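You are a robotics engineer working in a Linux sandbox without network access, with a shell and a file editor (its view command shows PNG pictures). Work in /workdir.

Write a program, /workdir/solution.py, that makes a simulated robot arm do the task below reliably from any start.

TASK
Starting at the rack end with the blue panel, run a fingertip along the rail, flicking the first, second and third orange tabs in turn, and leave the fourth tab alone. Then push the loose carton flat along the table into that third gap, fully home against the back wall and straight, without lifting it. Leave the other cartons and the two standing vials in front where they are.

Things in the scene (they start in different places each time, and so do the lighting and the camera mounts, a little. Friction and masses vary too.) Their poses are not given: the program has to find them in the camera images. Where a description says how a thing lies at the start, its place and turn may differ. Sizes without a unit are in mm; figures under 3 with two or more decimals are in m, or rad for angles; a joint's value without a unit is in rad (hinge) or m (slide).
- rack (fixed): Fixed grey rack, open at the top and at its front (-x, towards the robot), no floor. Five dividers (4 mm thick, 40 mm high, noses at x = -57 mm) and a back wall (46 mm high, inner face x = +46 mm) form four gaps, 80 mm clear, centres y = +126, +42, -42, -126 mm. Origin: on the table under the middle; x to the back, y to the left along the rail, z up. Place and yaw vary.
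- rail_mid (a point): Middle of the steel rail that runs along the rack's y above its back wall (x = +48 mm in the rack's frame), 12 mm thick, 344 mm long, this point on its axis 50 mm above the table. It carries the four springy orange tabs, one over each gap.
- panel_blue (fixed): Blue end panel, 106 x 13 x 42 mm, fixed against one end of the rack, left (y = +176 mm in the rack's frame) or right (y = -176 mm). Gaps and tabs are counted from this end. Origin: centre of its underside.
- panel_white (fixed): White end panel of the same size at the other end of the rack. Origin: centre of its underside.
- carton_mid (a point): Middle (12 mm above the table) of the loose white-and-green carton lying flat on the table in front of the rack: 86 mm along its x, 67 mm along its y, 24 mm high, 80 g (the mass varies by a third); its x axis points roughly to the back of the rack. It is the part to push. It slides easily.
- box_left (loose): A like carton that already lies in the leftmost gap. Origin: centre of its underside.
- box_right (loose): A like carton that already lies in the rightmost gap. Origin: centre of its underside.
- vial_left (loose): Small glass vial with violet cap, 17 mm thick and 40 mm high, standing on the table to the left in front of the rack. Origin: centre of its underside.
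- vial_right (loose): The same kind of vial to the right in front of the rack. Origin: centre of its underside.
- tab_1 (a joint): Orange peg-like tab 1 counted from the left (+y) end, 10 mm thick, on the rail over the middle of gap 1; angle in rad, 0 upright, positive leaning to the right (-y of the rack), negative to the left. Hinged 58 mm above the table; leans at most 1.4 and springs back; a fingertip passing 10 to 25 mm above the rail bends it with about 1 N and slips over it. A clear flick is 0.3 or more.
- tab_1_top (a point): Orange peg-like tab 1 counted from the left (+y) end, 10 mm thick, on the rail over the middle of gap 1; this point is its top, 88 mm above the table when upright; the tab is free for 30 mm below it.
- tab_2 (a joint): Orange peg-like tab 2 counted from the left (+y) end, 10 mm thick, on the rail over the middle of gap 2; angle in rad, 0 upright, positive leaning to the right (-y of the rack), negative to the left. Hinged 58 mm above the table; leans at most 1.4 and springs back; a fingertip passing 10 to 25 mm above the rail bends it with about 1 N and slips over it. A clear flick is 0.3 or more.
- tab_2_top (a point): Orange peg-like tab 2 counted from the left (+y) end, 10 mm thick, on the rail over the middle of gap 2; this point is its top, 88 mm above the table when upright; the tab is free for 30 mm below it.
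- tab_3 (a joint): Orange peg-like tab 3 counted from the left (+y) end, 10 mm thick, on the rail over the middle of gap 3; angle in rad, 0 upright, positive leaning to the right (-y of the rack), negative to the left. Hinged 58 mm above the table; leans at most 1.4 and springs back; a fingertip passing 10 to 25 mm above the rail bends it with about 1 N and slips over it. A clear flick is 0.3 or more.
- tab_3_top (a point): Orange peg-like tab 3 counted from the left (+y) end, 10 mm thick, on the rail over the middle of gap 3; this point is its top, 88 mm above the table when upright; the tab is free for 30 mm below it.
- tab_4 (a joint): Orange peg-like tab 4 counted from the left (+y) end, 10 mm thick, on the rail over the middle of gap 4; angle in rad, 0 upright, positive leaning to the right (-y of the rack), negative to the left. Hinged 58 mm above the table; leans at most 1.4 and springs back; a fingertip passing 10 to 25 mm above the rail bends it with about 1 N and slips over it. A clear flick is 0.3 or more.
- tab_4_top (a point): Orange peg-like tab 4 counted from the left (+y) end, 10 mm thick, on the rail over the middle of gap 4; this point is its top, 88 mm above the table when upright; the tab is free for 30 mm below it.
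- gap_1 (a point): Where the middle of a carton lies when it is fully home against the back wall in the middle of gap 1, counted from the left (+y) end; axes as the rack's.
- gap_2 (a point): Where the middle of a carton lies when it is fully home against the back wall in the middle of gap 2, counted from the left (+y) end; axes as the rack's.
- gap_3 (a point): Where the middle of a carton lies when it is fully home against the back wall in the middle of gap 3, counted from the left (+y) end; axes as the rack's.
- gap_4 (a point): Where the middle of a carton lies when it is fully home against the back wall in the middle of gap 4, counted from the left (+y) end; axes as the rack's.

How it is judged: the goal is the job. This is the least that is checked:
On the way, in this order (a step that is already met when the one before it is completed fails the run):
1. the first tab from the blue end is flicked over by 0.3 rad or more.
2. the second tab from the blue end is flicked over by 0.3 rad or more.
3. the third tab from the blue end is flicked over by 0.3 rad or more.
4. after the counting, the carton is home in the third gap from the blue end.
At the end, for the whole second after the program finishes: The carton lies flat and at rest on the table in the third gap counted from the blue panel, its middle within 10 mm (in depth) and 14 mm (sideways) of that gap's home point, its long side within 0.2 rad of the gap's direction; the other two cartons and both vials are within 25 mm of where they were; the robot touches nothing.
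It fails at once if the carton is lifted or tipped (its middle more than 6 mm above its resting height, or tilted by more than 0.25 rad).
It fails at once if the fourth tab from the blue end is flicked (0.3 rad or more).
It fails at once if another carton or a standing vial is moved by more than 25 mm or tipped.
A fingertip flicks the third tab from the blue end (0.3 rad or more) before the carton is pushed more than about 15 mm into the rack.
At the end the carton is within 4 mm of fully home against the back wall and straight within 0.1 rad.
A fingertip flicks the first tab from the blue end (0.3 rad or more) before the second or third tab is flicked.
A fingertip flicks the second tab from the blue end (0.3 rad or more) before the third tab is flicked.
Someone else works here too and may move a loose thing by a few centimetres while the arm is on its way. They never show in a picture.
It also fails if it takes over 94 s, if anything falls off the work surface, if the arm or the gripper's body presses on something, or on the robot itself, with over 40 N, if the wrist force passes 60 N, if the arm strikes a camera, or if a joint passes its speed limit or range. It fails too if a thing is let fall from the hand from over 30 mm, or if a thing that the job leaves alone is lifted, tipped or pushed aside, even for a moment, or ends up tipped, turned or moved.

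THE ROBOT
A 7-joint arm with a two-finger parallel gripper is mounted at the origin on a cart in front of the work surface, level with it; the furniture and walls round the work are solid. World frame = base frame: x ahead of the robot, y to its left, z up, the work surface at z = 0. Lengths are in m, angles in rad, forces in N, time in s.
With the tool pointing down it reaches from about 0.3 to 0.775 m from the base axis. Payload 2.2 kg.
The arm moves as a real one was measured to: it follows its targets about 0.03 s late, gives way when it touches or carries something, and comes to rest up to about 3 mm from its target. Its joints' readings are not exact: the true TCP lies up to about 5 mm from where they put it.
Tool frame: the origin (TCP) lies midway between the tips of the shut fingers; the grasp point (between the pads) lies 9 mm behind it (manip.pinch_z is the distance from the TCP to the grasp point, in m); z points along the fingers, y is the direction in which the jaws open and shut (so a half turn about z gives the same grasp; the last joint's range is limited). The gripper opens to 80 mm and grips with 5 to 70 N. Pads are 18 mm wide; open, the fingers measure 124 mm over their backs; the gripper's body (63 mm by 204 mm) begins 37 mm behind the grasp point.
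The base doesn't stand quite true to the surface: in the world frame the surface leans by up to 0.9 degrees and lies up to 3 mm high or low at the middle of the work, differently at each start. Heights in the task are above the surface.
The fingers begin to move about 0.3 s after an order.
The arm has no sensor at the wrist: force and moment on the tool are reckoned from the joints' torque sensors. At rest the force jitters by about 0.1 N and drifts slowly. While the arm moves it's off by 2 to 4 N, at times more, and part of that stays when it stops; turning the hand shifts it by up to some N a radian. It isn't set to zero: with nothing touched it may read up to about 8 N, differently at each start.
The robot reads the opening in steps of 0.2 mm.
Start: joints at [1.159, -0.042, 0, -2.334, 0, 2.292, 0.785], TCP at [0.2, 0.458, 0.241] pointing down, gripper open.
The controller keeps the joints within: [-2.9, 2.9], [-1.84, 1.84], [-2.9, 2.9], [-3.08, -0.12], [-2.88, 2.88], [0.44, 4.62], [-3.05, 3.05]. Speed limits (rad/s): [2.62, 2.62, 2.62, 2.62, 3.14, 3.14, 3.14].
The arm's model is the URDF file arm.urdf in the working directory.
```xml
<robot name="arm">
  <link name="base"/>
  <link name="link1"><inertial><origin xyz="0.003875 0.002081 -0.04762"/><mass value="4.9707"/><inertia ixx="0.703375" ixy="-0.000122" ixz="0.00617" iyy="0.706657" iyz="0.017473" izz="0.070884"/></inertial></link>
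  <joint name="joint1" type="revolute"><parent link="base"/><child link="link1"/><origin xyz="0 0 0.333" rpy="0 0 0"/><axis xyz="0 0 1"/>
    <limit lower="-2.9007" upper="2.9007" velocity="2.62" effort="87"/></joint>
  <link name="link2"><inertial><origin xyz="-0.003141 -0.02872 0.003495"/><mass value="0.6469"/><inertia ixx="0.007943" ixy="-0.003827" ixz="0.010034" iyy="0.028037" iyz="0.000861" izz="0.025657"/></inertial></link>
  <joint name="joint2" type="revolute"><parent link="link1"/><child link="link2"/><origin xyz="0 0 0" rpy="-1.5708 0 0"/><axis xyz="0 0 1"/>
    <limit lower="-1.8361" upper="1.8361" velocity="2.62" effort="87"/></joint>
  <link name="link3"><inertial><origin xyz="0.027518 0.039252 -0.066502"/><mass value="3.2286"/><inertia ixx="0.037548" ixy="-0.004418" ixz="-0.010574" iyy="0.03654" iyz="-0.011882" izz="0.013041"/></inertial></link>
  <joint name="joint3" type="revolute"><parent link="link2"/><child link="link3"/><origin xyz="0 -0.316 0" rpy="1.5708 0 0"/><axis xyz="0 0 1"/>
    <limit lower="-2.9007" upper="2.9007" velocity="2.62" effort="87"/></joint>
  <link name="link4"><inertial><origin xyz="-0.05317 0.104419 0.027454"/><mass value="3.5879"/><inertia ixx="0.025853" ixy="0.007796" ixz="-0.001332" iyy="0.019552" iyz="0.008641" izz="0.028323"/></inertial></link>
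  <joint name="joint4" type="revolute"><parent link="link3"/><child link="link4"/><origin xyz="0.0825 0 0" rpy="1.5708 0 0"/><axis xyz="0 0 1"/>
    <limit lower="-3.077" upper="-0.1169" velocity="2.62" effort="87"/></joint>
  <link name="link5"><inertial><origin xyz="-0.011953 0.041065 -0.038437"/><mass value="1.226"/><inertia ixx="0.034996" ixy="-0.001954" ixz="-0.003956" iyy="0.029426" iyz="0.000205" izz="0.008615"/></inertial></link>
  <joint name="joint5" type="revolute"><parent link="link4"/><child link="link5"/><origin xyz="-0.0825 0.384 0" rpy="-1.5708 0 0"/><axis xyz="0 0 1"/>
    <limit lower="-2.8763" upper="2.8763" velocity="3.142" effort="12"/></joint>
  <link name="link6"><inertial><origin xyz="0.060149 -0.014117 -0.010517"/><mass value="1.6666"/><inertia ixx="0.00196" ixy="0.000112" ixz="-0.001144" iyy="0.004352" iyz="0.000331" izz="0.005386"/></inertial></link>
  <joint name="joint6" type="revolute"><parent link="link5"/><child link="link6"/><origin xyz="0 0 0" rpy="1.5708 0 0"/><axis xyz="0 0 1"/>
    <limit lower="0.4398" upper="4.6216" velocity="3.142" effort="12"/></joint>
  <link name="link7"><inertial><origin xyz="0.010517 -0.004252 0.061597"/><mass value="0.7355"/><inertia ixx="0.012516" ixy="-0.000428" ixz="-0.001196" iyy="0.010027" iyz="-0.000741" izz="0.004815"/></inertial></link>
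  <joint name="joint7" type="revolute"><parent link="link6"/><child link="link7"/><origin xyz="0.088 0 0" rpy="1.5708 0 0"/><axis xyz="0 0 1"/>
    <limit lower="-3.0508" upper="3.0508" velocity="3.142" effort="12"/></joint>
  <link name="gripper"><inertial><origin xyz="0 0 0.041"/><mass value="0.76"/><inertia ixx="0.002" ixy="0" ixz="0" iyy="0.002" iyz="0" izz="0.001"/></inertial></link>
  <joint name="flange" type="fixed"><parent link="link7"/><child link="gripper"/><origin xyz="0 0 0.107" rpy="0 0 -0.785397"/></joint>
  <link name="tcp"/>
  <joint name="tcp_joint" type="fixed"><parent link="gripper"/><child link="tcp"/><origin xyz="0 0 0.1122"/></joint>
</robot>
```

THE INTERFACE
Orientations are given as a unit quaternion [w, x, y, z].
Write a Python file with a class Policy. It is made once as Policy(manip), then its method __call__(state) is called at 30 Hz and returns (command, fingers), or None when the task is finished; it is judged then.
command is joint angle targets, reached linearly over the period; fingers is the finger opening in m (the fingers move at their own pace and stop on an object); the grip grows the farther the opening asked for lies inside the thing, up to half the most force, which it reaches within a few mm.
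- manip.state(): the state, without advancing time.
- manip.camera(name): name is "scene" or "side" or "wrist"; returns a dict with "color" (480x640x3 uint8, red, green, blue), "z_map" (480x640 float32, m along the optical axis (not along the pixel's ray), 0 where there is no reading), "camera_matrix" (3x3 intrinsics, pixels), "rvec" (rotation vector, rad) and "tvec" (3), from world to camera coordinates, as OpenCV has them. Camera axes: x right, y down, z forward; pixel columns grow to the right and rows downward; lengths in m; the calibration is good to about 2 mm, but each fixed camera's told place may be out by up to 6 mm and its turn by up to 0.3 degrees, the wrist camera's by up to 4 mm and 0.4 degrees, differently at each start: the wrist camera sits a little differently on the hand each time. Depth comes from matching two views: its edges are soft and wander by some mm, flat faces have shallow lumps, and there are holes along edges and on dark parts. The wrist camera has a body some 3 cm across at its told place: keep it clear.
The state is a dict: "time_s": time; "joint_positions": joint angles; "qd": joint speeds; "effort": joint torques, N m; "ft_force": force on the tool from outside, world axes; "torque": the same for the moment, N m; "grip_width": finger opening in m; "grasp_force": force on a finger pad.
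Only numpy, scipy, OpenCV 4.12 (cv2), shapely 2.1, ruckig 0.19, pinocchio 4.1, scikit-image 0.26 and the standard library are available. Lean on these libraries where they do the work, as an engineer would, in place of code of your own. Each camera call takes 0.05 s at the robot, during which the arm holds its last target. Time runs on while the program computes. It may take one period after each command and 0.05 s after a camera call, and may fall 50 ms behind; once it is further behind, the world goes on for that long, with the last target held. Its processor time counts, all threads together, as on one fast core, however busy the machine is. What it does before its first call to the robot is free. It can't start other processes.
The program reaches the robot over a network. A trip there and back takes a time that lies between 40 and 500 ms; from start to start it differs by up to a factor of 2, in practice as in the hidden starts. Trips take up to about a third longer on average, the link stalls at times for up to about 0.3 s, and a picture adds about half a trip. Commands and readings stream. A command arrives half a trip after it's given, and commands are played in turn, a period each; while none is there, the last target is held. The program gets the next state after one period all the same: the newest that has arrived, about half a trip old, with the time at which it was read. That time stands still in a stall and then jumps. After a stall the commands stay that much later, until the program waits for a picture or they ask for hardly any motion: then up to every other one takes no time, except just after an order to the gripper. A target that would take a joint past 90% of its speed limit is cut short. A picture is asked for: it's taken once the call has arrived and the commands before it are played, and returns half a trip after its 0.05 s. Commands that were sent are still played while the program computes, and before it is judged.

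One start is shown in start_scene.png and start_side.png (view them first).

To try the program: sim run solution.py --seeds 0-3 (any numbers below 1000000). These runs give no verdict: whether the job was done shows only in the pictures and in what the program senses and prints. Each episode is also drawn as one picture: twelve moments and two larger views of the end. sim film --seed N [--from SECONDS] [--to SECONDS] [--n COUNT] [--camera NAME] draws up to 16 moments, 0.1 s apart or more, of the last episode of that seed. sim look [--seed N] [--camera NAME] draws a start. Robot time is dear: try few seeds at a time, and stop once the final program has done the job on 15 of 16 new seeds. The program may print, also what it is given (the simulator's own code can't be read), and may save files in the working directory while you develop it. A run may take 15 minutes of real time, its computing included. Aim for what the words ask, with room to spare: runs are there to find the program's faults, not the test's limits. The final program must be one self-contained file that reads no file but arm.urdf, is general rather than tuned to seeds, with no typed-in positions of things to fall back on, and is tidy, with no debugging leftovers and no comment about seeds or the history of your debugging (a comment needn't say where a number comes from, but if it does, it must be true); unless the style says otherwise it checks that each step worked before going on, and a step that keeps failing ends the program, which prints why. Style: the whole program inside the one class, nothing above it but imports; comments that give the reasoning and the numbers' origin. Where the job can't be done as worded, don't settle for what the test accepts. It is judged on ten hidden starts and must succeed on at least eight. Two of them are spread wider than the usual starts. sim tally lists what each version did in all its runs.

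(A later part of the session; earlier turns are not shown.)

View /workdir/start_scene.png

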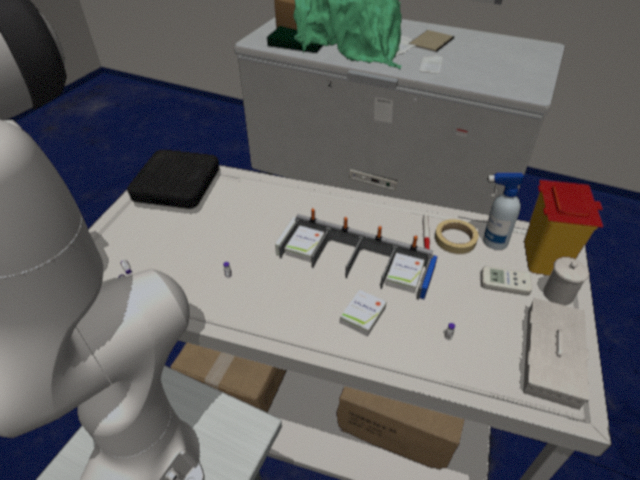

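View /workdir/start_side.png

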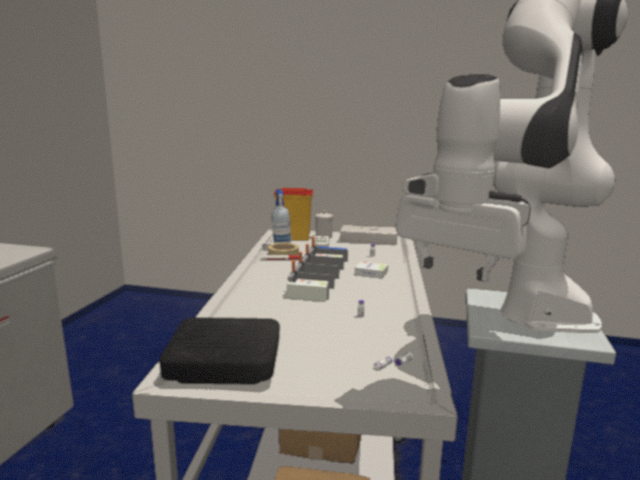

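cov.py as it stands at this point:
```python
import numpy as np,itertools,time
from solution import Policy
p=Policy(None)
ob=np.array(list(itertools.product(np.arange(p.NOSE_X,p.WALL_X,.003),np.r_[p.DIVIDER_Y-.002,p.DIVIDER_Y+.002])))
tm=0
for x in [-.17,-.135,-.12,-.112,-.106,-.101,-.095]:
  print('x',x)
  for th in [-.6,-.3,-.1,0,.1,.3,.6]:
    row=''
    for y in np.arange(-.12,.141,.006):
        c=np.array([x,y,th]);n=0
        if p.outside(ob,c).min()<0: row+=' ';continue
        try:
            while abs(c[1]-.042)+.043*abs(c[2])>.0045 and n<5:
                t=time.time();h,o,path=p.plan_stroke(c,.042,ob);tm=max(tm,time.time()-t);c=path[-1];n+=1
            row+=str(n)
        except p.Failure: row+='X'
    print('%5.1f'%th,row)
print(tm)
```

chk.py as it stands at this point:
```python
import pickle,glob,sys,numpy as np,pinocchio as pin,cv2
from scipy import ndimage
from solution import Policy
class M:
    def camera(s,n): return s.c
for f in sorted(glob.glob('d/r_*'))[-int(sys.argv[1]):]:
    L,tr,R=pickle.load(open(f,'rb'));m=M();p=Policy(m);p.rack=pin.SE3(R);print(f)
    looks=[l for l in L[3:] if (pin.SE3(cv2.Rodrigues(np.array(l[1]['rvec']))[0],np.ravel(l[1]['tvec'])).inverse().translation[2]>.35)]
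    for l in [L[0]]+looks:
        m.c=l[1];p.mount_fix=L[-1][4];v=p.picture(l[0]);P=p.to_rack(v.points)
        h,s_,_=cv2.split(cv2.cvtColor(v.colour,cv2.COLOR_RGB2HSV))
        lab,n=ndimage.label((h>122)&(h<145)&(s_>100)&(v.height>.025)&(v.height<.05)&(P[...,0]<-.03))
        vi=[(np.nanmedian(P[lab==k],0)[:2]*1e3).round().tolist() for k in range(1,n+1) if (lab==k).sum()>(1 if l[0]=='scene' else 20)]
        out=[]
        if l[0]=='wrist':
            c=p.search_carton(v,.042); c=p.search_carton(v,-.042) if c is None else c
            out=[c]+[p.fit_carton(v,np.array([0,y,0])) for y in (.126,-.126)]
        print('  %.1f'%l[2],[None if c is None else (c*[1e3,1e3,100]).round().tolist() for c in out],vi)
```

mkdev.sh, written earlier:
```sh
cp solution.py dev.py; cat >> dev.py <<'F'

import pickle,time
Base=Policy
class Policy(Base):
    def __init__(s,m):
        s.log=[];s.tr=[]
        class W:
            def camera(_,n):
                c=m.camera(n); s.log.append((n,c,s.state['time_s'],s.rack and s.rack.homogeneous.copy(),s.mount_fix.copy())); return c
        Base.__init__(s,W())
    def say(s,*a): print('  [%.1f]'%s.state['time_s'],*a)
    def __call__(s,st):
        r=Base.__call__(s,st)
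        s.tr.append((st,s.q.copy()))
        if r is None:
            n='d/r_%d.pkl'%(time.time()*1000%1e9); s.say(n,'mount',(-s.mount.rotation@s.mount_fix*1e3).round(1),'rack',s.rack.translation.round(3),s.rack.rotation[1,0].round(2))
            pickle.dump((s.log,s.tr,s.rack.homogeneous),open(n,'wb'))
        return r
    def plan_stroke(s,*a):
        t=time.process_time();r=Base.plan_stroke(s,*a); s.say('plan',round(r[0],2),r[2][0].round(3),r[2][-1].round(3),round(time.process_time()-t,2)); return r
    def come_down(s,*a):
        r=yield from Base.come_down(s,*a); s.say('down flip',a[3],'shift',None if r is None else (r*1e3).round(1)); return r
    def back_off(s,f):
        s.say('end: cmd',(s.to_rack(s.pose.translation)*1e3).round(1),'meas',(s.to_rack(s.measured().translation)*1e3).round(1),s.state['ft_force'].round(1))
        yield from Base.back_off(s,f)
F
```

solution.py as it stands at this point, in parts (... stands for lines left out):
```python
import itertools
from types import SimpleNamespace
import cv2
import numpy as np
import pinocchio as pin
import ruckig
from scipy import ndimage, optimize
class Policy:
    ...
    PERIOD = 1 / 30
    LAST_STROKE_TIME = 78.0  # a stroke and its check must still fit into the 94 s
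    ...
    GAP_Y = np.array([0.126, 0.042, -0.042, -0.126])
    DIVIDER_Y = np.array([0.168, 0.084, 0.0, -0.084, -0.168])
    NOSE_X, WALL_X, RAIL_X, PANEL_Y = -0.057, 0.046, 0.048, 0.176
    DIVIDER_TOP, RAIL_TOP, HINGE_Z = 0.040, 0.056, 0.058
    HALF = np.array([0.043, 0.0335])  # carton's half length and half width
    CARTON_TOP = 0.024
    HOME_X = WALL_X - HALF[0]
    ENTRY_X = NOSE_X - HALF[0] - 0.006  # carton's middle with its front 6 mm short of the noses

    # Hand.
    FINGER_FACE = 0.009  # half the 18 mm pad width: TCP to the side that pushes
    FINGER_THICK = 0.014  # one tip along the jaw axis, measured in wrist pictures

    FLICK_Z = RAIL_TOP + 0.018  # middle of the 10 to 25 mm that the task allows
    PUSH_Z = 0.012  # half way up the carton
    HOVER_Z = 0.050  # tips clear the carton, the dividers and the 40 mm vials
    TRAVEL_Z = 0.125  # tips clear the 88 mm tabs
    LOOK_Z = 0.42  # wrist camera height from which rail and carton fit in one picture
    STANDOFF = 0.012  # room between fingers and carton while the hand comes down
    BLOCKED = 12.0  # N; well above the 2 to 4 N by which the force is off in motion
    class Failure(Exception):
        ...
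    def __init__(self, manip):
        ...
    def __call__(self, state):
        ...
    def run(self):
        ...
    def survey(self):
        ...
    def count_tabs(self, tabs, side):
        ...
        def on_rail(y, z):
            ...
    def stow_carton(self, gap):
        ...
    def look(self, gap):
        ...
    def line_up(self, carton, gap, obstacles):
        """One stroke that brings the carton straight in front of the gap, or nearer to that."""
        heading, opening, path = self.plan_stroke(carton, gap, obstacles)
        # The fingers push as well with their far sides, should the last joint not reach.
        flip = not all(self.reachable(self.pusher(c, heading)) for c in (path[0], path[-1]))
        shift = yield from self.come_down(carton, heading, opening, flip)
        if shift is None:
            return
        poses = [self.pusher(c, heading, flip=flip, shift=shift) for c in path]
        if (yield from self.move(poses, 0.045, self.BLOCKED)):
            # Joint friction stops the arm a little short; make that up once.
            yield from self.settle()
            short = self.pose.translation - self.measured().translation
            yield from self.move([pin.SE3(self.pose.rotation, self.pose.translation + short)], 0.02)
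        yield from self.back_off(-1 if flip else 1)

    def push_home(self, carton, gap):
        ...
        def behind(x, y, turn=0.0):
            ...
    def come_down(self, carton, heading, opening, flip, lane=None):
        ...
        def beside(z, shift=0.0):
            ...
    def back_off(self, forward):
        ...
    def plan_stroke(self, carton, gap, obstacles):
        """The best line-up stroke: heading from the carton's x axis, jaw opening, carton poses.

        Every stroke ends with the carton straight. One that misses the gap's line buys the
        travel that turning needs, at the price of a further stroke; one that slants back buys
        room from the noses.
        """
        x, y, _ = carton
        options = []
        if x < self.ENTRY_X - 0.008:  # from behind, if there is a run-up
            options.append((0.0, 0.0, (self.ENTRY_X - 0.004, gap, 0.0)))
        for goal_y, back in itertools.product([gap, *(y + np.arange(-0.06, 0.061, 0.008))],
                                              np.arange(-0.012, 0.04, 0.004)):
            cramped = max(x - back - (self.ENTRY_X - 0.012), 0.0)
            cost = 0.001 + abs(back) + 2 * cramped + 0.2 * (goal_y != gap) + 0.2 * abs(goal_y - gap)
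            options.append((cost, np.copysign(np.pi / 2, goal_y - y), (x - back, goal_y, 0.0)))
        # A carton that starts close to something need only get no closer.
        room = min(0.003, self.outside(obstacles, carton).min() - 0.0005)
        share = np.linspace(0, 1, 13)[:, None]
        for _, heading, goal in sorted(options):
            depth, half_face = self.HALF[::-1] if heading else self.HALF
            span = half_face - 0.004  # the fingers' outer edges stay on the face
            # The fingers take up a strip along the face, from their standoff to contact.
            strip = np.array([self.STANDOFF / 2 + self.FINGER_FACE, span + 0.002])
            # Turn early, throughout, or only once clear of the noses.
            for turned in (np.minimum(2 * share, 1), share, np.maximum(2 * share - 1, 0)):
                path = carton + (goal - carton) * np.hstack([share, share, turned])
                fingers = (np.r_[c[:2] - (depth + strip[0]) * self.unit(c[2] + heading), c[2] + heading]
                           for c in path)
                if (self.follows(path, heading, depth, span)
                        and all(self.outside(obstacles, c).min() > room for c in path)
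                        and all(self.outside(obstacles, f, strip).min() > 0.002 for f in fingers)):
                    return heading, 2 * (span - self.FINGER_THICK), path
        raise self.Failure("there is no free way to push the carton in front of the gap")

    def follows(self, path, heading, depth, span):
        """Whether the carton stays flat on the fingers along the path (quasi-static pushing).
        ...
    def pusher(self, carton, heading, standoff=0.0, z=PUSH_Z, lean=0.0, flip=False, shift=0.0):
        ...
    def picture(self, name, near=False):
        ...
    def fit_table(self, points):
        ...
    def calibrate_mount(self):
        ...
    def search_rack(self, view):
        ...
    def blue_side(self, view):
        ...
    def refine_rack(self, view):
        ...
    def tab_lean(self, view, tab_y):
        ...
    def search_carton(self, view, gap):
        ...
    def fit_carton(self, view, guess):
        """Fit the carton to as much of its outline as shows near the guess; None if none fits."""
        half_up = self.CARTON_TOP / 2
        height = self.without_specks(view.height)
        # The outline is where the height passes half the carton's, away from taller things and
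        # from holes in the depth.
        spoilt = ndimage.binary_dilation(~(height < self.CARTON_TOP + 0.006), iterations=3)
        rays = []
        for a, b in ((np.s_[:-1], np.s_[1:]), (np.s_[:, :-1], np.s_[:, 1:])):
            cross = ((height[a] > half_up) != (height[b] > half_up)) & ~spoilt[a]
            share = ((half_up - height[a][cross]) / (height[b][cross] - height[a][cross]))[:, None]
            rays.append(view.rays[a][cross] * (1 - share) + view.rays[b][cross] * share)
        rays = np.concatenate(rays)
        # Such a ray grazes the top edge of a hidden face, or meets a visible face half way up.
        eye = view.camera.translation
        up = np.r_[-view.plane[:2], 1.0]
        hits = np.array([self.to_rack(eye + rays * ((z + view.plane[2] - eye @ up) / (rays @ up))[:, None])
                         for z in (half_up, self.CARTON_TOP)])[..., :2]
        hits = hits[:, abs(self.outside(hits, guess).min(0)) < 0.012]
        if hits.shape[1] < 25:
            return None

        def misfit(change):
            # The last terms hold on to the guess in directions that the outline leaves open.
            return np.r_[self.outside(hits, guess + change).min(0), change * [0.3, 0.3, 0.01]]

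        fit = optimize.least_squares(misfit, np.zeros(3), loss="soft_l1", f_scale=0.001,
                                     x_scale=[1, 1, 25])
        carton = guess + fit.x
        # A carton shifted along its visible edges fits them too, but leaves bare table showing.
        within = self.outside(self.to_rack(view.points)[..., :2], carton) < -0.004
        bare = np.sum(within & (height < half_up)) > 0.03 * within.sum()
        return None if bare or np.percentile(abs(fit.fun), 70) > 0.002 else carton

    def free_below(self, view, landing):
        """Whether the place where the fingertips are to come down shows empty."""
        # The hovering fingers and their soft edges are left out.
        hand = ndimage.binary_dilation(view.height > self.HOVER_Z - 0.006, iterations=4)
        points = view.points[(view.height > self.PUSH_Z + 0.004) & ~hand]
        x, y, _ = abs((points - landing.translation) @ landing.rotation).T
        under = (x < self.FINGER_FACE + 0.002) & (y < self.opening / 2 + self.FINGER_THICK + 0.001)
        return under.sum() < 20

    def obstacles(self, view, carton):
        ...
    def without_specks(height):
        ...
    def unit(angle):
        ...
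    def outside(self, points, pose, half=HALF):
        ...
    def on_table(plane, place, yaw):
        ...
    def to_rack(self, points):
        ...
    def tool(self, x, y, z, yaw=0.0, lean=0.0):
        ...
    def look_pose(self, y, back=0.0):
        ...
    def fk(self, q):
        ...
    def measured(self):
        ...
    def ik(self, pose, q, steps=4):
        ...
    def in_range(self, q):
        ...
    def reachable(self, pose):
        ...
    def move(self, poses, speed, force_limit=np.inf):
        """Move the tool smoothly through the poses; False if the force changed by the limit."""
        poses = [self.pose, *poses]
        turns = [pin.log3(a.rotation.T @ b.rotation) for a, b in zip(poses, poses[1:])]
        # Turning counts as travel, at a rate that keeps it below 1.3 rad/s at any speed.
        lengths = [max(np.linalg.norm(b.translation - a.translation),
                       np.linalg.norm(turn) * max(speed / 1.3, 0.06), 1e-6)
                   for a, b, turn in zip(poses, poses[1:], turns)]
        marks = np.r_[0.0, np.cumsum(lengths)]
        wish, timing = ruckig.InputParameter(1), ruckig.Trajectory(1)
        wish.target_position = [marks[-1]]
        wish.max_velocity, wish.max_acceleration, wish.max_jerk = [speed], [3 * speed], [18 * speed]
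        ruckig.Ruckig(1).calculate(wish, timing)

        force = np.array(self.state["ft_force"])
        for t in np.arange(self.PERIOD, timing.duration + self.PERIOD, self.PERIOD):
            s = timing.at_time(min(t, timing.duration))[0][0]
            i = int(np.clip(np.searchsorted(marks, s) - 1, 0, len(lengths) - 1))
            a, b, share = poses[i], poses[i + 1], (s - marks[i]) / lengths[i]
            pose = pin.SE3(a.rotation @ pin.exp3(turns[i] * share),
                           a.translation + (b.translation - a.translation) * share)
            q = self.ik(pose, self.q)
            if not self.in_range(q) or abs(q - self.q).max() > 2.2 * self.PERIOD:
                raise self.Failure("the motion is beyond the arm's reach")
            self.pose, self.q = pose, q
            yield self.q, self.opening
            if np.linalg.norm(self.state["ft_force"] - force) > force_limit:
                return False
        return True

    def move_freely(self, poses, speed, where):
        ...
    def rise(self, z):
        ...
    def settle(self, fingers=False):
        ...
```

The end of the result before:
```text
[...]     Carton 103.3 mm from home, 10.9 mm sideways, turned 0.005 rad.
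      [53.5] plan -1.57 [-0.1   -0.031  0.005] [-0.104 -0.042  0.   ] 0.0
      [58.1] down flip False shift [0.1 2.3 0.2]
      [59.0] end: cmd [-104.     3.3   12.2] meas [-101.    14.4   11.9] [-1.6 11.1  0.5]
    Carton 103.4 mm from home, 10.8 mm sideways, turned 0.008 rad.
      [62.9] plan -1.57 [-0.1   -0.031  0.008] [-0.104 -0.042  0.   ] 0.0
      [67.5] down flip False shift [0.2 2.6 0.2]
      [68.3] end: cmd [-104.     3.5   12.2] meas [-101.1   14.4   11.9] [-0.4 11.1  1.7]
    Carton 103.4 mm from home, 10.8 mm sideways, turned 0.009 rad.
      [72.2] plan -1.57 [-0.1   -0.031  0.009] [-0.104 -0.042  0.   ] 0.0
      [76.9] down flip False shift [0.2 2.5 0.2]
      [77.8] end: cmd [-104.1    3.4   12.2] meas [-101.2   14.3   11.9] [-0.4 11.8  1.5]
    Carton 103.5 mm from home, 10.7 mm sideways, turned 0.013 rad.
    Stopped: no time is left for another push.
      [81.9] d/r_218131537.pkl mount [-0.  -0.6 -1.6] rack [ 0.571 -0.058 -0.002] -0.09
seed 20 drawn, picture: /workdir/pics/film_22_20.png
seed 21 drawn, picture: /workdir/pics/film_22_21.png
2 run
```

```bash
cd /workdir; cat > dbg.py <<'E'
import pickle,numpy as np,pinocchio as pin,cv2
from solution import Policy
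class M:
    def camera(s,n): return s.c
L,tr,R=pickle.load(open('d/r_218127890.pkl','rb'));m=M();p=Policy(m);I=[]
for l in L[-5:-1]:
    m.c=l[1];p.mount_fix=l[4];p.rack=pin.SE3(l[3]);v=p.picture('wrist');print(l[2],p.fit_carton(v,np.array([-.0173,-.0427,.008])),v.plane)
    h=cv2.applyColorMap(np.clip((np.nan_to_num(v.height)+.01)/.07*255,0,255).astype('u1'),cv2.COLORMAP_TURBO);h[np.isnan(v.height)]=0
    I.append(np.vstack([l[1]['color'][...,::-1],cv2.resize(h,None,fx=2,fy=2)]))
cv2.imwrite('m0.png',np.hstack(I[1::2]))
E
python dbg.py
```

View /workdir/m0.png

```text
59.7333 [-0.01744239 -0.04184224  0.0089339 ] [-0.00013572 -0.00987656 -0.00246054]
62.0417 None [ 0.0031009  -0.00409214 -0.00468791]
64.5583 [-0.01742149 -0.04275737  0.00627986] [-0.0002324  -0.00989935 -0.00243318]
66.9 [-0.01506187 -0.04177811  0.00223921] [ 0.00279798 -0.0038489  -0.00452231]
```

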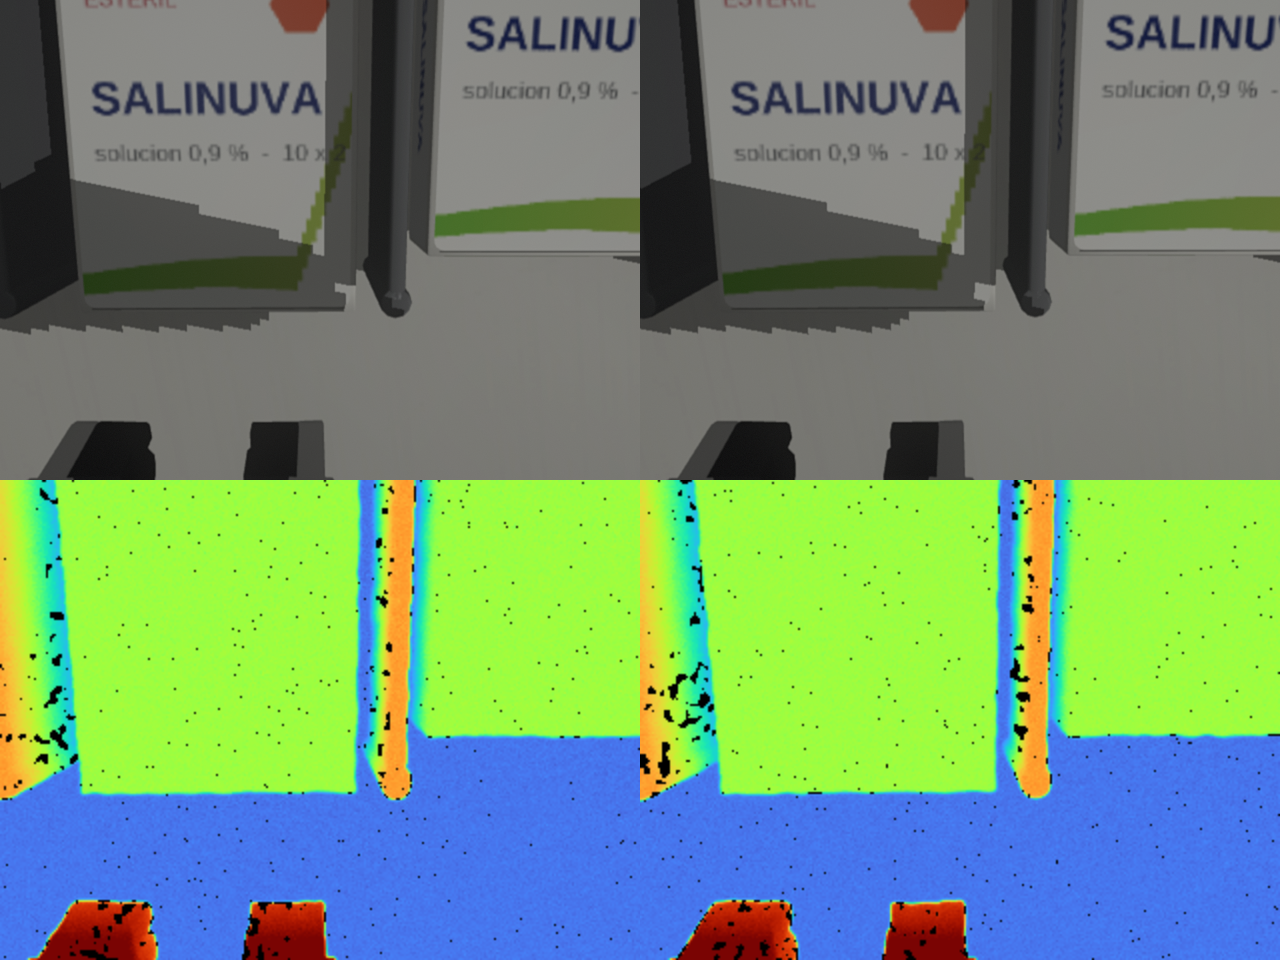

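```bash
cd /workdir; python - <<'E'
s=open('solution.py').read()
def R(a,b):
    global s
    assert s.count(a)==1,a
    s=s.replace(a,b)
R("""        hits = hits[:, abs(self.outside(hits, guess).min(0)) < 0.012]
""","""        x, y = hits[0].T
        divider = (x > self.NOSE_X - 0.005) & (abs(y[:, None] - self.DIVIDER_Y).min(1) < 0.0055)
        hits = hits[:, ~divider & (abs(self.outside(hits, guess).min(0)) < 0.012)]
""")
R("""    FINGER_THICK = 0.014  # one tip along the jaw axis, measured in wrist pictures
""","""    TIP_THICK = 0.014  # one fingertip along the jaw axis, measured in wrist pictures
    FINGER_THICK = 0.022  # higher up: half of 124 mm over the backs less the 80 mm opening
""")
R("self.opening / 2 + self.FINGER_THICK + 0.001","self.opening / 2 + self.TIP_THICK + 0.001")
a=s.index("        share = np.linspace(0, 1, 13)");b=s.index("        raise self.Failure(\"there is no free way")
s=s[:a]+'''        share = np.linspace(0, 1, 13)[:, None]
        # Turn early, throughout, or only once clear of the noses.
        schedules = [np.hstack([share, share, turned])
                     for turned in (np.minimum(2 * share, 1), share, np.maximum(2 * share - 1, 0))]
        for (_, heading, goal), schedule in itertools.product(sorted(options), schedules):
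            path = carton + (goal - carton) * schedule
            depth, half_face = self.HALF[::-1] if heading else self.HALF
            # Wide fingers steer best; narrow ones get past the noses.
            for opening in (2 * (half_face - 0.004 - self.TIP_THICK), 0.016):
                if not (self.follows(path, heading, depth, opening / 2 + self.TIP_THICK)
                        and all(self.outside(obstacles, c).min() > room for c in path)):
                    break
                # The fingers take up a strip along the face, from their standoff to contact.
                strip = np.array([self.STANDOFF / 2 + self.FINGER_FACE, opening / 2 + self.FINGER_THICK])
                fingers = (np.r_[c[:2] - (depth + strip[0]) * self.unit(c[2] + heading), c[2] + heading]
                           for c in path)
                if all(self.outside(obstacles, f, strip).min() > 0.004 for f in fingers):
                    return heading, opening, path
'''+s[b:]
R("""        if (yield from self.move(poses, 0.045, self.BLOCKED)):
""","""        if not (yield from self.move(poses, 0.045, self.BLOCKED)):
            print("The line-up stroke is blocked.")
        else:
""")
open('solution.py','w').write(s)
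E
python dbg.py; python cov.py | tail -34; python chk.py 2
cat > reach.py <<'E'
import numpy as np,pinocchio as pin,itertools
from solution import Policy
# kinematic dry run of whole strokes at extreme layouts
def drain(g,p):
    for q,_ in g: Q.append(q)
mount=pin.SE3(np.array([[0,-.929,-.37],[1,0,0],[0,-.37,.929]]),np.array([.0803,.0227,-.0909]))
bad=0;n=0;lo=np.full(7,9.);hi=-lo;vm=0;fl=0
for rx,ry,yaw in itertools.product([.52,.56,.67],[-.14,.14],[-.25,.25]):
  for cy,th,side in itertools.product([-.12,.12],[-.45,.45],[1,-1]):
    p=Policy(None);p.state={'ft_force':np.zeros(3)};p.q=np.array([1.159,-.042,0,-2.334,0,2.292,.785]);p.pose=p.fk(p.q);p.mount=mount
    p.rack=p.on_table(np.array([.01,.01,-.005]),np.array([rx,ry]),yaw);Q=[p.q];gap=-.042*side;n+=1
    try:
        st='look';drain(p.move([p.look_pose(0)],.45),p)
        st='rail'
        for a in [(.173*side,.125),(.173*side,.074),(-.09*side,.074),(-.09*side,.125)]: drain(p.move([p.tool(.048,*a)],.35),p)
        drain(p.move([p.look_pose(gap)],.4),p)
        st='side';c=np.array([-.15,cy,th]);h,o,path=p.plan_stroke(c,gap,np.array([[1.,1]]))
        flip=not all(p.reachable(p.pusher(k,h)) for k in (path[0],path[-1]));fl+=flip
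        drain(p.move([p.pusher(c,h,.012,.125,0,flip)],.35),p);drain(p.move([p.pusher(c,h,.012,.012,0,flip)],.2),p)
        drain(p.move([p.pusher(k,h,flip=flip) for k in path],.045),p);drain(p.rise(.125),p);drain(p.move([p.look_pose(gap)],.4),p)
        st='rear';c=path[-1];drain(p.move([p.pusher(c,0,.012,.125)],.35),p);drain(p.move([p.pusher(c,0,.012,.012)],.2),p)
    except p.Failure as e: bad+=1;print(rx,ry,yaw,cy,th,side,st,flip,e,p.q.round(2))
    Q=np.array(Q);lo=np.minimum(lo,Q.min(0));hi=np.maximum(hi,Q.max(0));vm=np.maximum(vm,abs(np.diff(Q,axis=0)).max(0)*30)
print(bad,n,fl,lo.round(2),hi.round(2),vm.round(2))
E
python reach.py
```

```text
59.7333 [-0.01745546 -0.04184253  0.00931917] [-0.00013572 -0.00987656 -0.00246054]
62.0417 [-0.01521258 -0.0417832   0.00041603] [ 0.0031009  -0.00409214 -0.00468791]
64.5583 [-0.01744273 -0.04266906  0.00254334] [-0.0002324  -0.00989935 -0.00243318]
66.9 [-0.01506218 -0.04168122  0.0022514 ] [ 0.00279798 -0.0038489  -0.00452231]
  0.6 11111111111221111111112222222221111111111111
x -0.112
 -0.6 XXX2222222222XXXX2222222222XXXX2211111111XXX
 -0.3 11111111111111111111111111222211111111111111
 -0.1 11111111111111111111111111101111111111111111
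  0.0 11111111111111111111111111101111111111111111
  0.1 11111111111111111111111111101111111111111111
  0.3 11111111111111111111111112222111111111111111
  0.6 1111121111XXXX1111111122XXXX2222222222XXXX22
x -0.106
 -0.6 XXXXX   2222XXXXXXX   2222XXXXXXX   1111XXXX
 -0.3 221  111111111222  111111222221  11111122211
 -0.1 11111111111111111111111111101111111111111111
  0.0 11111111111111111111111111101111111111111111
  0.1 11111111111111111111111111101111111111111111
  0.3 22111111  111222111111  122222111111  222111
  0.6 X1122   XXXXXXX1111   XXXXXXX2222   XXXXXXX2
x -0.101
 -0.6 XXXX     222XXXXXX     222XXXXXX     111XXXX
 -0.3 XX2    1111XXXXX2    2222XXXXX1    1111XXXXX
 -0.1 2     111111112     111112201     111111111 
  0.0 11111111111111111111111111101111111111111111
  0.1 1111111     111111111     102211111     2111
  0.3 XX1111    1XXXXX1111    1XXXXX2222    2XXXXX
  0.6 X222     XXXXXX111     XXXXXX222     XXXXXX2
x -0.095
 -0.6 XXXX      2XXXXXXX      2XXXXXXX      1XXXXX
 -0.3 XX         XXXXX         XXXXX         XXXXX
 -0.1 2            X2            01            X2 
  0.0 2           1X2           101           2X1 
  0.1             2X            10            2X  
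  0.3 XX         XXXXX         XXXXX         XXXXX
  0.6 XX2      XXXXXXX1      XXXXXXX2      XXXXXXX
0.16872763633728027
d/r_218127890.pkl
  0.0 [] [[-118.0, 242.0], [-155.0, -271.0]]
  2.4 [[-137.0, 8.0, 9.0], [-2.0, 122.0, 4.0], [-2.0, -128.0, 0.0]] []
  14.2 [[-138.0, 9.0, 9.0], [-2.0, 124.0, 4.0], [-3.0, -127.0, -1.0]] [[-154.0, -263.0]]
  25.1 [[-138.0, -30.0, 0.0], [-2.0, 122.0, 1.0], [-3.0, -128.0, -1.0]] [[-154.0, -263.0]]
  35.2 [[-103.0, -29.0, 3.0], [-2.0, 124.0, 3.0], [-3.0, -127.0, -1.0]] [[-154.0, -262.0]]
  45.5 [[-106.0, -43.0, -0.0], [-2.0, 123.0, 2.0], [-3.0, -128.0, -1.0]] [[-153.0, -264.0]]
  59.7 [[-17.0, -43.0, 1.0], [-2.0, 123.0, 2.0], [-3.0, -126.0, 0.0]] [[-154.0, -263.0]]
  64.6 [[-17.0, -43.0, 0.0], [-2.0, 124.0, 3.0], [-3.0, -127.0, -0.0]] [[-154.0, -263.0]]
  74.8 [[3.0, -43.0, 1.0], [-3.0, 123.0, 1.0], [-3.0, -126.0, -2.0]] [[-154.0, -263.0]]
d/r_218131537.pkl
  0.0 [] [[-74.0, 388.0], [-132.0, 263.0], [-153.0, -239.0]]
  2.4 [[-138.0, -11.0, -10.0], [-2.0, 126.0, -0.0], [-3.0, -124.0, -1.0]] [[-148.0, -236.0]]
  14.5 [[-138.0, -10.0, -10.0], [-3.0, 126.0, 1.0], [-2.0, -122.0, -0.0]] [[-148.0, -238.0]]
  24.9 [[-139.0, -30.0, -0.0], [-3.0, 129.0, 0.0], [-3.0, -123.0, -2.0]] [[-148.0, -238.0]]
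  34.6 [[-101.0, -29.0, 1.0], [-3.0, 126.0, -1.0], [-2.0, -123.0, -1.0]] [[-148.0, -237.0]]
  44.1 [[-101.0, -31.0, 1.0], [-3.0, 126.0, -1.0], [-3.0, -123.0, -0.0]] [[-148.0, -238.0]]
  53.5 [[-100.0, -31.0, 0.0], [-3.0, 128.0, 0.0], [-2.0, -123.0, -0.0]] [[-148.0, -238.0]]
  62.9 [[-101.0, -31.0, 1.0], [-2.0, 128.0, 0.0], [-2.0, -123.0, -1.0]] [[-149.0, -238.0]]
  72.2 [[-100.0, -31.0, 1.0], [-2.0, 128.0, -1.0], [-3.0, -123.0, -1.0]] [[-148.0, -238.0]]
  81.7 [[-101.0, -31.0, 1.0], [-2.0, 128.0, 0.0], [-3.0, -124.0, -1.0]] [[-148.0, -238.0]]
0.52 -0.14 -0.25 0.12 -0.45 1 side False the motion is beyond the arm's reach [-0.42 -0.02  0.52 -2.64 -0.05  2.64  2.99]
0.52 -0.14 0.25 0.12 0.45 1 side False the motion is beyond the arm's reach [-0.4   0.02  0.34 -2.99  0.04  3.02  1.55]
0.52 0.14 -0.25 -0.12 -0.45 1 side False the motion is beyond the arm's reach [ 0.38 -0.02 -0.32 -3.    0.02  2.99 -0.05]
0.52 0.14 -0.25 -0.12 -0.45 -1 side False the motion is beyond the arm's reach [ 0.44 -0.06 -0.41 -3.   -0.07  2.96  0.02]
0.56 -0.14 -0.25 0.12 -0.45 1 side False the motion is beyond the arm's reach [-0.32  0.07  0.39 -2.51 -0.13  2.6   3.  ]
0.56 0.14 0.25 0.12 -0.45 1 side False the motion is beyond the arm's reach [ 0.16  0.06  0.41 -2.52 -0.14  2.6   2.99]
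0.67 -0.14 -0.25 -0.12 -0.45 -1 side False the motion is beyond the arm's reach [-0.05 -0.1  -0.12 -2.44  0.02  2.65  0.61]
0.67 -0.14 -0.25 0.12 -0.45 1 side False the motion is beyond the arm's reach [-0.01  0.33  0.07 -2.12 -0.09  2.47  2.99]
0.67 -0.14 -0.25 0.12 -0.45 -1 side False the motion is beyond the arm's reach [ 0.07  0.34  0.01 -2.11 -0.06  2.47  2.98]
0.67 -0.14 0.25 -0.12 -0.45 -1 rail False the motion is beyond the arm's reach [-0.16  0.78 -0.29 -1.36  0.32  2.17 -0.  ]
0.67 -0.14 0.25 -0.12 0.45 -1 rail False the motion is beyond the arm's reach [-0.16  0.78 -0.29 -1.36  0.32  2.17 -0.  ]
0.67 -0.14 0.25 0.12 -0.45 -1 rail False the motion is beyond the arm's reach [-0.16  0.78 -0.29 -1.36  0.32  2.17 -0.  ]
0.67 -0.14 0.25 0.12 0.45 -1 rail False the motion is beyond the arm's reach [-0.16  0.78 -0.29 -1.36  0.32  2.17 -0.  ]
0.67 0.14 -0.25 -0.12 -0.45 1 rail False the motion is beyond the arm's reach [ 0.39  0.74 -0.01 -1.37 -0.05  2.2   1.44]
0.67 0.14 -0.25 -0.12 -0.45 -1 side False the motion is beyond the arm's reach [ 0.42 -0.03 -0.1  -2.38 -0.19  2.6   1.16]
0.67 0.14 -0.25 -0.12 0.45 1 rail False the motion is beyond the arm's reach [ 0.39  0.74 -0.01 -1.37 -0.05  2.2   1.44]
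0.67 0.14 -0.25 0.12 -0.45 1 rail False the motion is beyond the arm's reach [ 0.39  0.74 -0.01 -1.37 -0.05  2.2   1.44]
0.67 0.14 -0.25 0.12 0.45 1 rail True the motion is beyond the arm's reach [ 0.39  0.74 -0.01 -1.37 -0.05  2.2   1.44]
0.67 0.14 -0.25 0.12 0.45 -1 side False the motion is beyond the arm's reach [ 0.57  0.71 -0.07 -1.88  0.1   2.61  3.01]
0.67 0.14 0.25 0.12 -0.45 1 side False the motion is beyond the arm's reach [ 0.39  0.32  0.09 -2.17 -0.07  2.5   2.99]
0.67 0.14 0.25 0.12 -0.45 -1 side False the motion is beyond the arm's reach [ 0.46  0.33  0.03 -2.16 -0.03  2.5   3.  ]
21 96 14 [-0.8  -0.93 -0.65 -3.01 -0.48  2.08 -2.25] [ 1.16  1.01  0.6  -1.13  0.63  3.21  3.01] [1.08 1.62 1.37 2.13 2.05 0.98 2.19]
```

```bash
cd /workdir; python - <<'E'
s=open('solution.py').read()
def R(a,b):
    global s
    assert s.count(a)==1,a
    s=s.replace(a,b)
a=s.index("    def ik(");b=s.index("    def move(")
s=s[:a]+'''    def ik(self, pose, steps=4):
        """Joint angles near the last target that reach the pose, or None if there are none."""
        # Joint 3 is used sparingly and drawn back to zero, which keeps the elbow upright.
        ease = np.diag([1, 1, 0.05, 1, 1, 1, 1])
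        q = self.q * [1, 1, 0.98, 1, 1, 1, 1]
        for _ in range(steps):
            now = self.fk(q)
            error = np.r_[pose.translation - now.translation, pin.log3(pose.rotation @ now.rotation.T)]
            jacobian = pin.computeFrameJacobian(self.model, self.data, q, self.tcp, pin.LOCAL_WORLD_ALIGNED)
            change = ease @ jacobian.T @ np.linalg.solve(jacobian @ ease @ jacobian.T + 1e-5 * np.eye(6), error)
            q = q + change * 0.2 / max(abs(change).max(), 0.2)
        margin = min((q - self.model.lowerPositionLimit).min(), (self.model.upperPositionLimit - q).min())
        return q if margin > 0.03 and np.linalg.norm(error) < 0.002 else None

    def reachable(self, pose):
        """Whether the pose can be had with the last joint well inside its 3.05 rad."""
        q = self.ik(pose, 40)
        return q is not None and abs(q[6]) < 2.9

'''+s[b:]
R("""            q = self.ik(pose, self.q)
            if not self.in_range(q) or abs(q - self.q).max() > 2.2 * self.PERIOD:
                raise self.Failure("the motion is beyond the arm's reach")
            self.pose, self.q = pose, q
            yield self.q, self.opening
""","""            q = self.ik(pose)
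            if q is None:
                raise self.Failure("the motion is beyond the arm's reach")
            # A step takes more periods if a joint would pass 2 rad/s (the lowest limit is 2.62).
            periods = int(abs(q - self.q).max() / (2.0 * self.PERIOD)) + 1
            self.pose = pose
            for self.q in np.linspace(self.q, q, periods + 1)[1:]:
                yield self.q, self.opening
""")
R("""        flip = not all(self.reachable(self.pusher(c, heading)) for c in (path[0], path[-1]))
""","""        flip = bool(heading) and not all(self.reachable(self.pusher(c, heading)) for c in path[::6])
""")
R("""            for self.q in np.linspace(self.q, q, periods + 1)[1:]:
                yield self.q, self.opening
""","""            for target in np.linspace(self.q, q, periods + 1)[1:]:
                self.q = target
                yield target, self.opening
""")
open('solution.py','w').write(s)
E
sed -i 's/flip=not all(p.reachable(p.pusher(k,h)) for k in (path\[0\],path\[-1\]))/flip=not all(p.reachable(p.pusher(k,h)) for k in path[::6])/' reach.py; python reach.py
```

```text
0.67 -0.14 0.25 -0.12 -0.45 -1 rail False the motion is beyond the arm's reach [-0.37  1.31 -0.03 -0.45  0.05  1.77  0.15]
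0.67 -0.14 0.25 -0.12 0.45 -1 rail False the motion is beyond the arm's reach [-0.37  1.31 -0.03 -0.45  0.05  1.77  0.15]
0.67 -0.14 0.25 0.12 -0.45 -1 rail False the motion is beyond the arm's reach [-0.37  1.31 -0.03 -0.45  0.05  1.77  0.15]
0.67 -0.14 0.25 0.12 0.45 -1 rail False the motion is beyond the arm's reach [-0.37  1.31 -0.03 -0.45  0.05  1.77  0.15]
0.67 0.14 -0.25 -0.12 -0.45 1 rail False the motion is beyond the arm's reach [ 0.37  1.27 -0.   -0.51  0.    1.79  1.4 ]
0.67 0.14 -0.25 -0.12 0.45 1 rail False the motion is beyond the arm's reach [ 0.37  1.27 -0.   -0.51  0.    1.79  1.4 ]
0.67 0.14 -0.25 0.12 -0.45 1 rail False the motion is beyond the arm's reach [ 0.37  1.27 -0.   -0.51  0.    1.79  1.4 ]
0.67 0.14 -0.25 0.12 0.45 1 rail True the motion is beyond the arm's reach [ 0.37  1.27 -0.   -0.51  0.    1.79  1.4 ]
8 96 22 [-0.71 -0.89 -0.09 -3.02 -0.43  1.77 -2.18] [ 1.16  1.31  0.15 -0.45  0.82  3.21  2.63] [1.47 1.62 0.79 2.   1.85 0.91 2.  ]
```

```bash
cd /workdir; sh mkdev.sh
for f in f1 f2; do sed -n '/^B2=Policy/,$p' $f.py > $f.tail; cat dev.py $f.tail > $f.py; done
cp dev.py f3.py; cat >> f3.py <<'E'
B2=Policy
class Policy(B2):
    n=0
    def stow_carton(s,gap):
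        c,o=yield from s.look(gap)
        goal=np.array([-.114,c[1]+.008,.5 if gap>0 else -.5]);goal[1]=c[1]+.008*np.sign(goal[2])
        path=np.linspace(c,goal,13)
        sh=yield from s.come_down(c,0.,.03,False)
        yield from s.move([s.pusher(k,0.,shift=sh) for k in path],.04,12); yield from s.back_off(1)
        yield from B2.stow_carton(s,gap)
E
sim run f1.py --seeds 22 | grep -v -e 'bent by'; sim run f2.py --seeds 21 | grep -v -e 'bent by';  sim run f3.py --seeds 20,23 | grep -v -e 'bent by'
```

```text
seed 22: ran (62.01 s)
  peaks (forces smoothed over 0.04 s; joint_speed as a share of its limit): {'wrist_N': 9.22, 'joint_speed': 0.62}
  printed:
      [6.3] lean 0.0158690496442094
      [10.5] lean 1.085754239962222
      [12.6] lean 0.9392059759847458
      [14.6] lean 0.9423777698978996
    Carton 146.0 mm from home, -10.8 mm sideways, turned 0.074 rad.
      [18.3] plan 1.57 [-0.143 -0.053  0.074] [-0.143 -0.042  0.   ] 0.01
    The carton is not where it was; looking again.
      [21.4] down flip True shift None
    Carton 145.8 mm from home, -35.8 mm sideways, turned 0.069 rad.
      [24.5] plan 1.57 [-0.143 -0.078  0.069] [-0.143 -0.042  0.   ] 0.0
      [29.1] down flip True shift [-1.1  0.9 -0.8]
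      [31.3] end: cmd [-144.6  -83.2   12.1] meas [-143.7  -84.    10.7] [ 1.6  0.9 -3.4]
    Carton 120.7 mm from home, -0.1 mm sideways, turned 0.000 rad.
    The carton is not where it was; looking again.
      [37.5] down flip False shift None
    Carton 171.1 mm from home, -0.3 mm sideways, turned -0.003 rad.
    The carton is not where it was; looking again.
      [42.4] down flip False shift None
    Carton 145.9 mm from home, -0.1 mm sideways, turned -0.001 rad.
      [49.0] down flip False shift [-0.6  1.5 -0.9]
      [57.0] end: cmd [-43.4 -40.5   9.3] meas [-48.1 -40.8   9.5] [-6.3  0.  -2.1]
    Carton -0.3 mm from home, 0.3 mm sideways, turned 0.005 rad.
    Done: the carton is home.
      [60.5] d/r_218347994.pkl mount [-2.9  0.   0.1] rack [ 0.639  0.085 -0.005] 0.05
seed 22 drawn, picture: /workdir/pics/film_23_22.png
1 run
seed 21: ran (69.88 s)
  peaks (forces smoothed over 0.04 s; joint_speed as a share of its limit): {'wrist_N': 18.89, 'joint_speed': 0.58}
  printed:
      [14.4] plan -1.57 [-0.138 -0.011 -0.1  ] [-0.138 -0.029  0.   ] 0.0
      [19.0] down flip False shift [-0.2  1.6  0.4]
      [20.7] end: cmd [-138.5   15.1   13.4] meas [-137.6   15.1   12.1] [-4.1 -1.1 -0.1]
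      [28.4] down flip False shift [-0.3  1.9 -0.7]
    The carton is blocked on its way in.
      [31.2] end: cmd [-141.8  -27.1   11.3] meas [-151.8  -28.3   11.7] [-12.3  -0.5   6.3]
    Carton 103.5 mm from home, 12.1 mm sideways, turned 0.007 rad.
      [34.1] plan -1.57 [-0.101 -0.03   0.007] [-0.105 -0.042  0.   ] 0.0
      [38.6] down flip False shift [0.4 1.8 0.4]
      [40.3] end: cmd [-104.7    2.    13.4] meas [-103.8    2.5   12.2] [-3.4 -1.4 -0.1]
    Carton 106.2 mm from home, -0.6 mm sideways, turned 0.005 rad.
      [47.9] down flip False shift [ 0.   2.5 -0.8]
      [54.9] end: cmd [-66.8 -40.    9.4] meas [-67.8 -40.7   9.7] [-1.5 -0.8  0.4]
    Carton 20.1 mm from home, -0.5 mm sideways, turned -0.000 rad.
      [61.9] down flip False shift [ 0.9  2.4 -0.5]
      [64.9] end: cmd [-43.6 -39.6   9.7] meas [-47.5 -39.7  10. ] [-5.6 -0.3  2.9]
    Carton 0.5 mm from home, 0.3 mm sideways, turned -0.004 rad.
    Done: the carton is home.
      [68.5] d/r_218417238.pkl mount [-0.  -0.6 -1.6] rack [ 0.571 -0.057 -0.002] -0.09
seed 21 drawn, picture: /workdir/pics/film_24_21.png
1 run
seed 20: ran (50.03 s)
  peaks (forces smoothed over 0.04 s; joint_speed as a share of its limit): {'wrist_N': 8.1, 'joint_speed': 0.61}
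  printed:
      [18.2] down flip False shift [ 1.2  0.7 -1.8]
      [19.9] end: cmd [-158.4   27.    10.2] meas [-159.2   26.7   10.6] [ 9.3 -4.4  1. ]
    Carton 116.5 mm from home, 44.3 mm sideways, turned -0.480 rad.
      [22.9] plan -1.57 [-0.114  0.002 -0.48 ] [-0.122 -0.042  0.   ] 0.01
      [27.3] down flip True shift [ 3.9  0.1 -0.6]
      [29.8] end: cmd [-118.2    0.6   12.5] meas [-117.4    0.4   11.3] [-0.1 -0.4  0.6]
    Carton 125.1 mm from home, -0.9 mm sideways, turned 0.006 rad.
      [37.7] down flip False shift [ 1.7  0.5 -1.7]
      [45.1] end: cmd [-41.5 -41.5   8.5] meas [-45.3 -42.    8.9] [ 3.3 -2.8  5. ]
    Carton 0.1 mm from home, 0.5 mm sideways, turned 0.004 rad.
    Done: the carton is home.
      [48.6] d/r_218470463.pkl mount [-0.5 -0.2 -2.8] rack [ 0.564  0.03  -0.003] 0.01
seed 23: ran (50.92 s, 0.1 s of it while the program computed)
  peaks (forces smoothed over 0.04 s; joint_speed as a share of its limit): {'wrist_N': 11.2, 'joint_speed': 0.6}
  printed:
      [18.7] down flip False shift [ 1.2  1.9 -1.3]
      [20.3] end: cmd [-158.4   -7.8   10.7] meas [-159.4   -8.1   11. ] [-4.9 -2.6 -1.3]
    Carton 117.9 mm from home, -26.6 mm sideways, turned 0.492 rad.
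      [23.3] plan 1.57 [-0.115  0.015  0.492] [-0.127  0.042  0.   ] 0.02
      [28.2] down flip False shift [0.9 2.1 0.1]
      [30.5] end: cmd [-126.5    1.9   13.1] meas [-125.7    1.3   11.9] [-3.5  3.6 -0.5]
    Carton 128.8 mm from home, -0.1 mm sideways, turned -0.005 rad.
      [38.1] down flip False shift [ 0.5  1.9 -0.9]
      [46.0] end: cmd [-41.1  43.9   9.3] meas [-45.9  43.3   9.6] [-12.6  -5.5   3.9]
    Carton -0.1 mm from home, -0.9 mm sideways, turned 0.001 rad.
    Done: the carton is home.
      [49.5] d/r_218472081.pkl mount [-1.6 -0.2 -4.5] rack [ 0.566 -0.075 -0.001] -0.09
seed 20 drawn, picture: /workdir/pics/film_26_20.png
seed 23 drawn, picture: /workdir/pics/film_26_23.png
2 run
```

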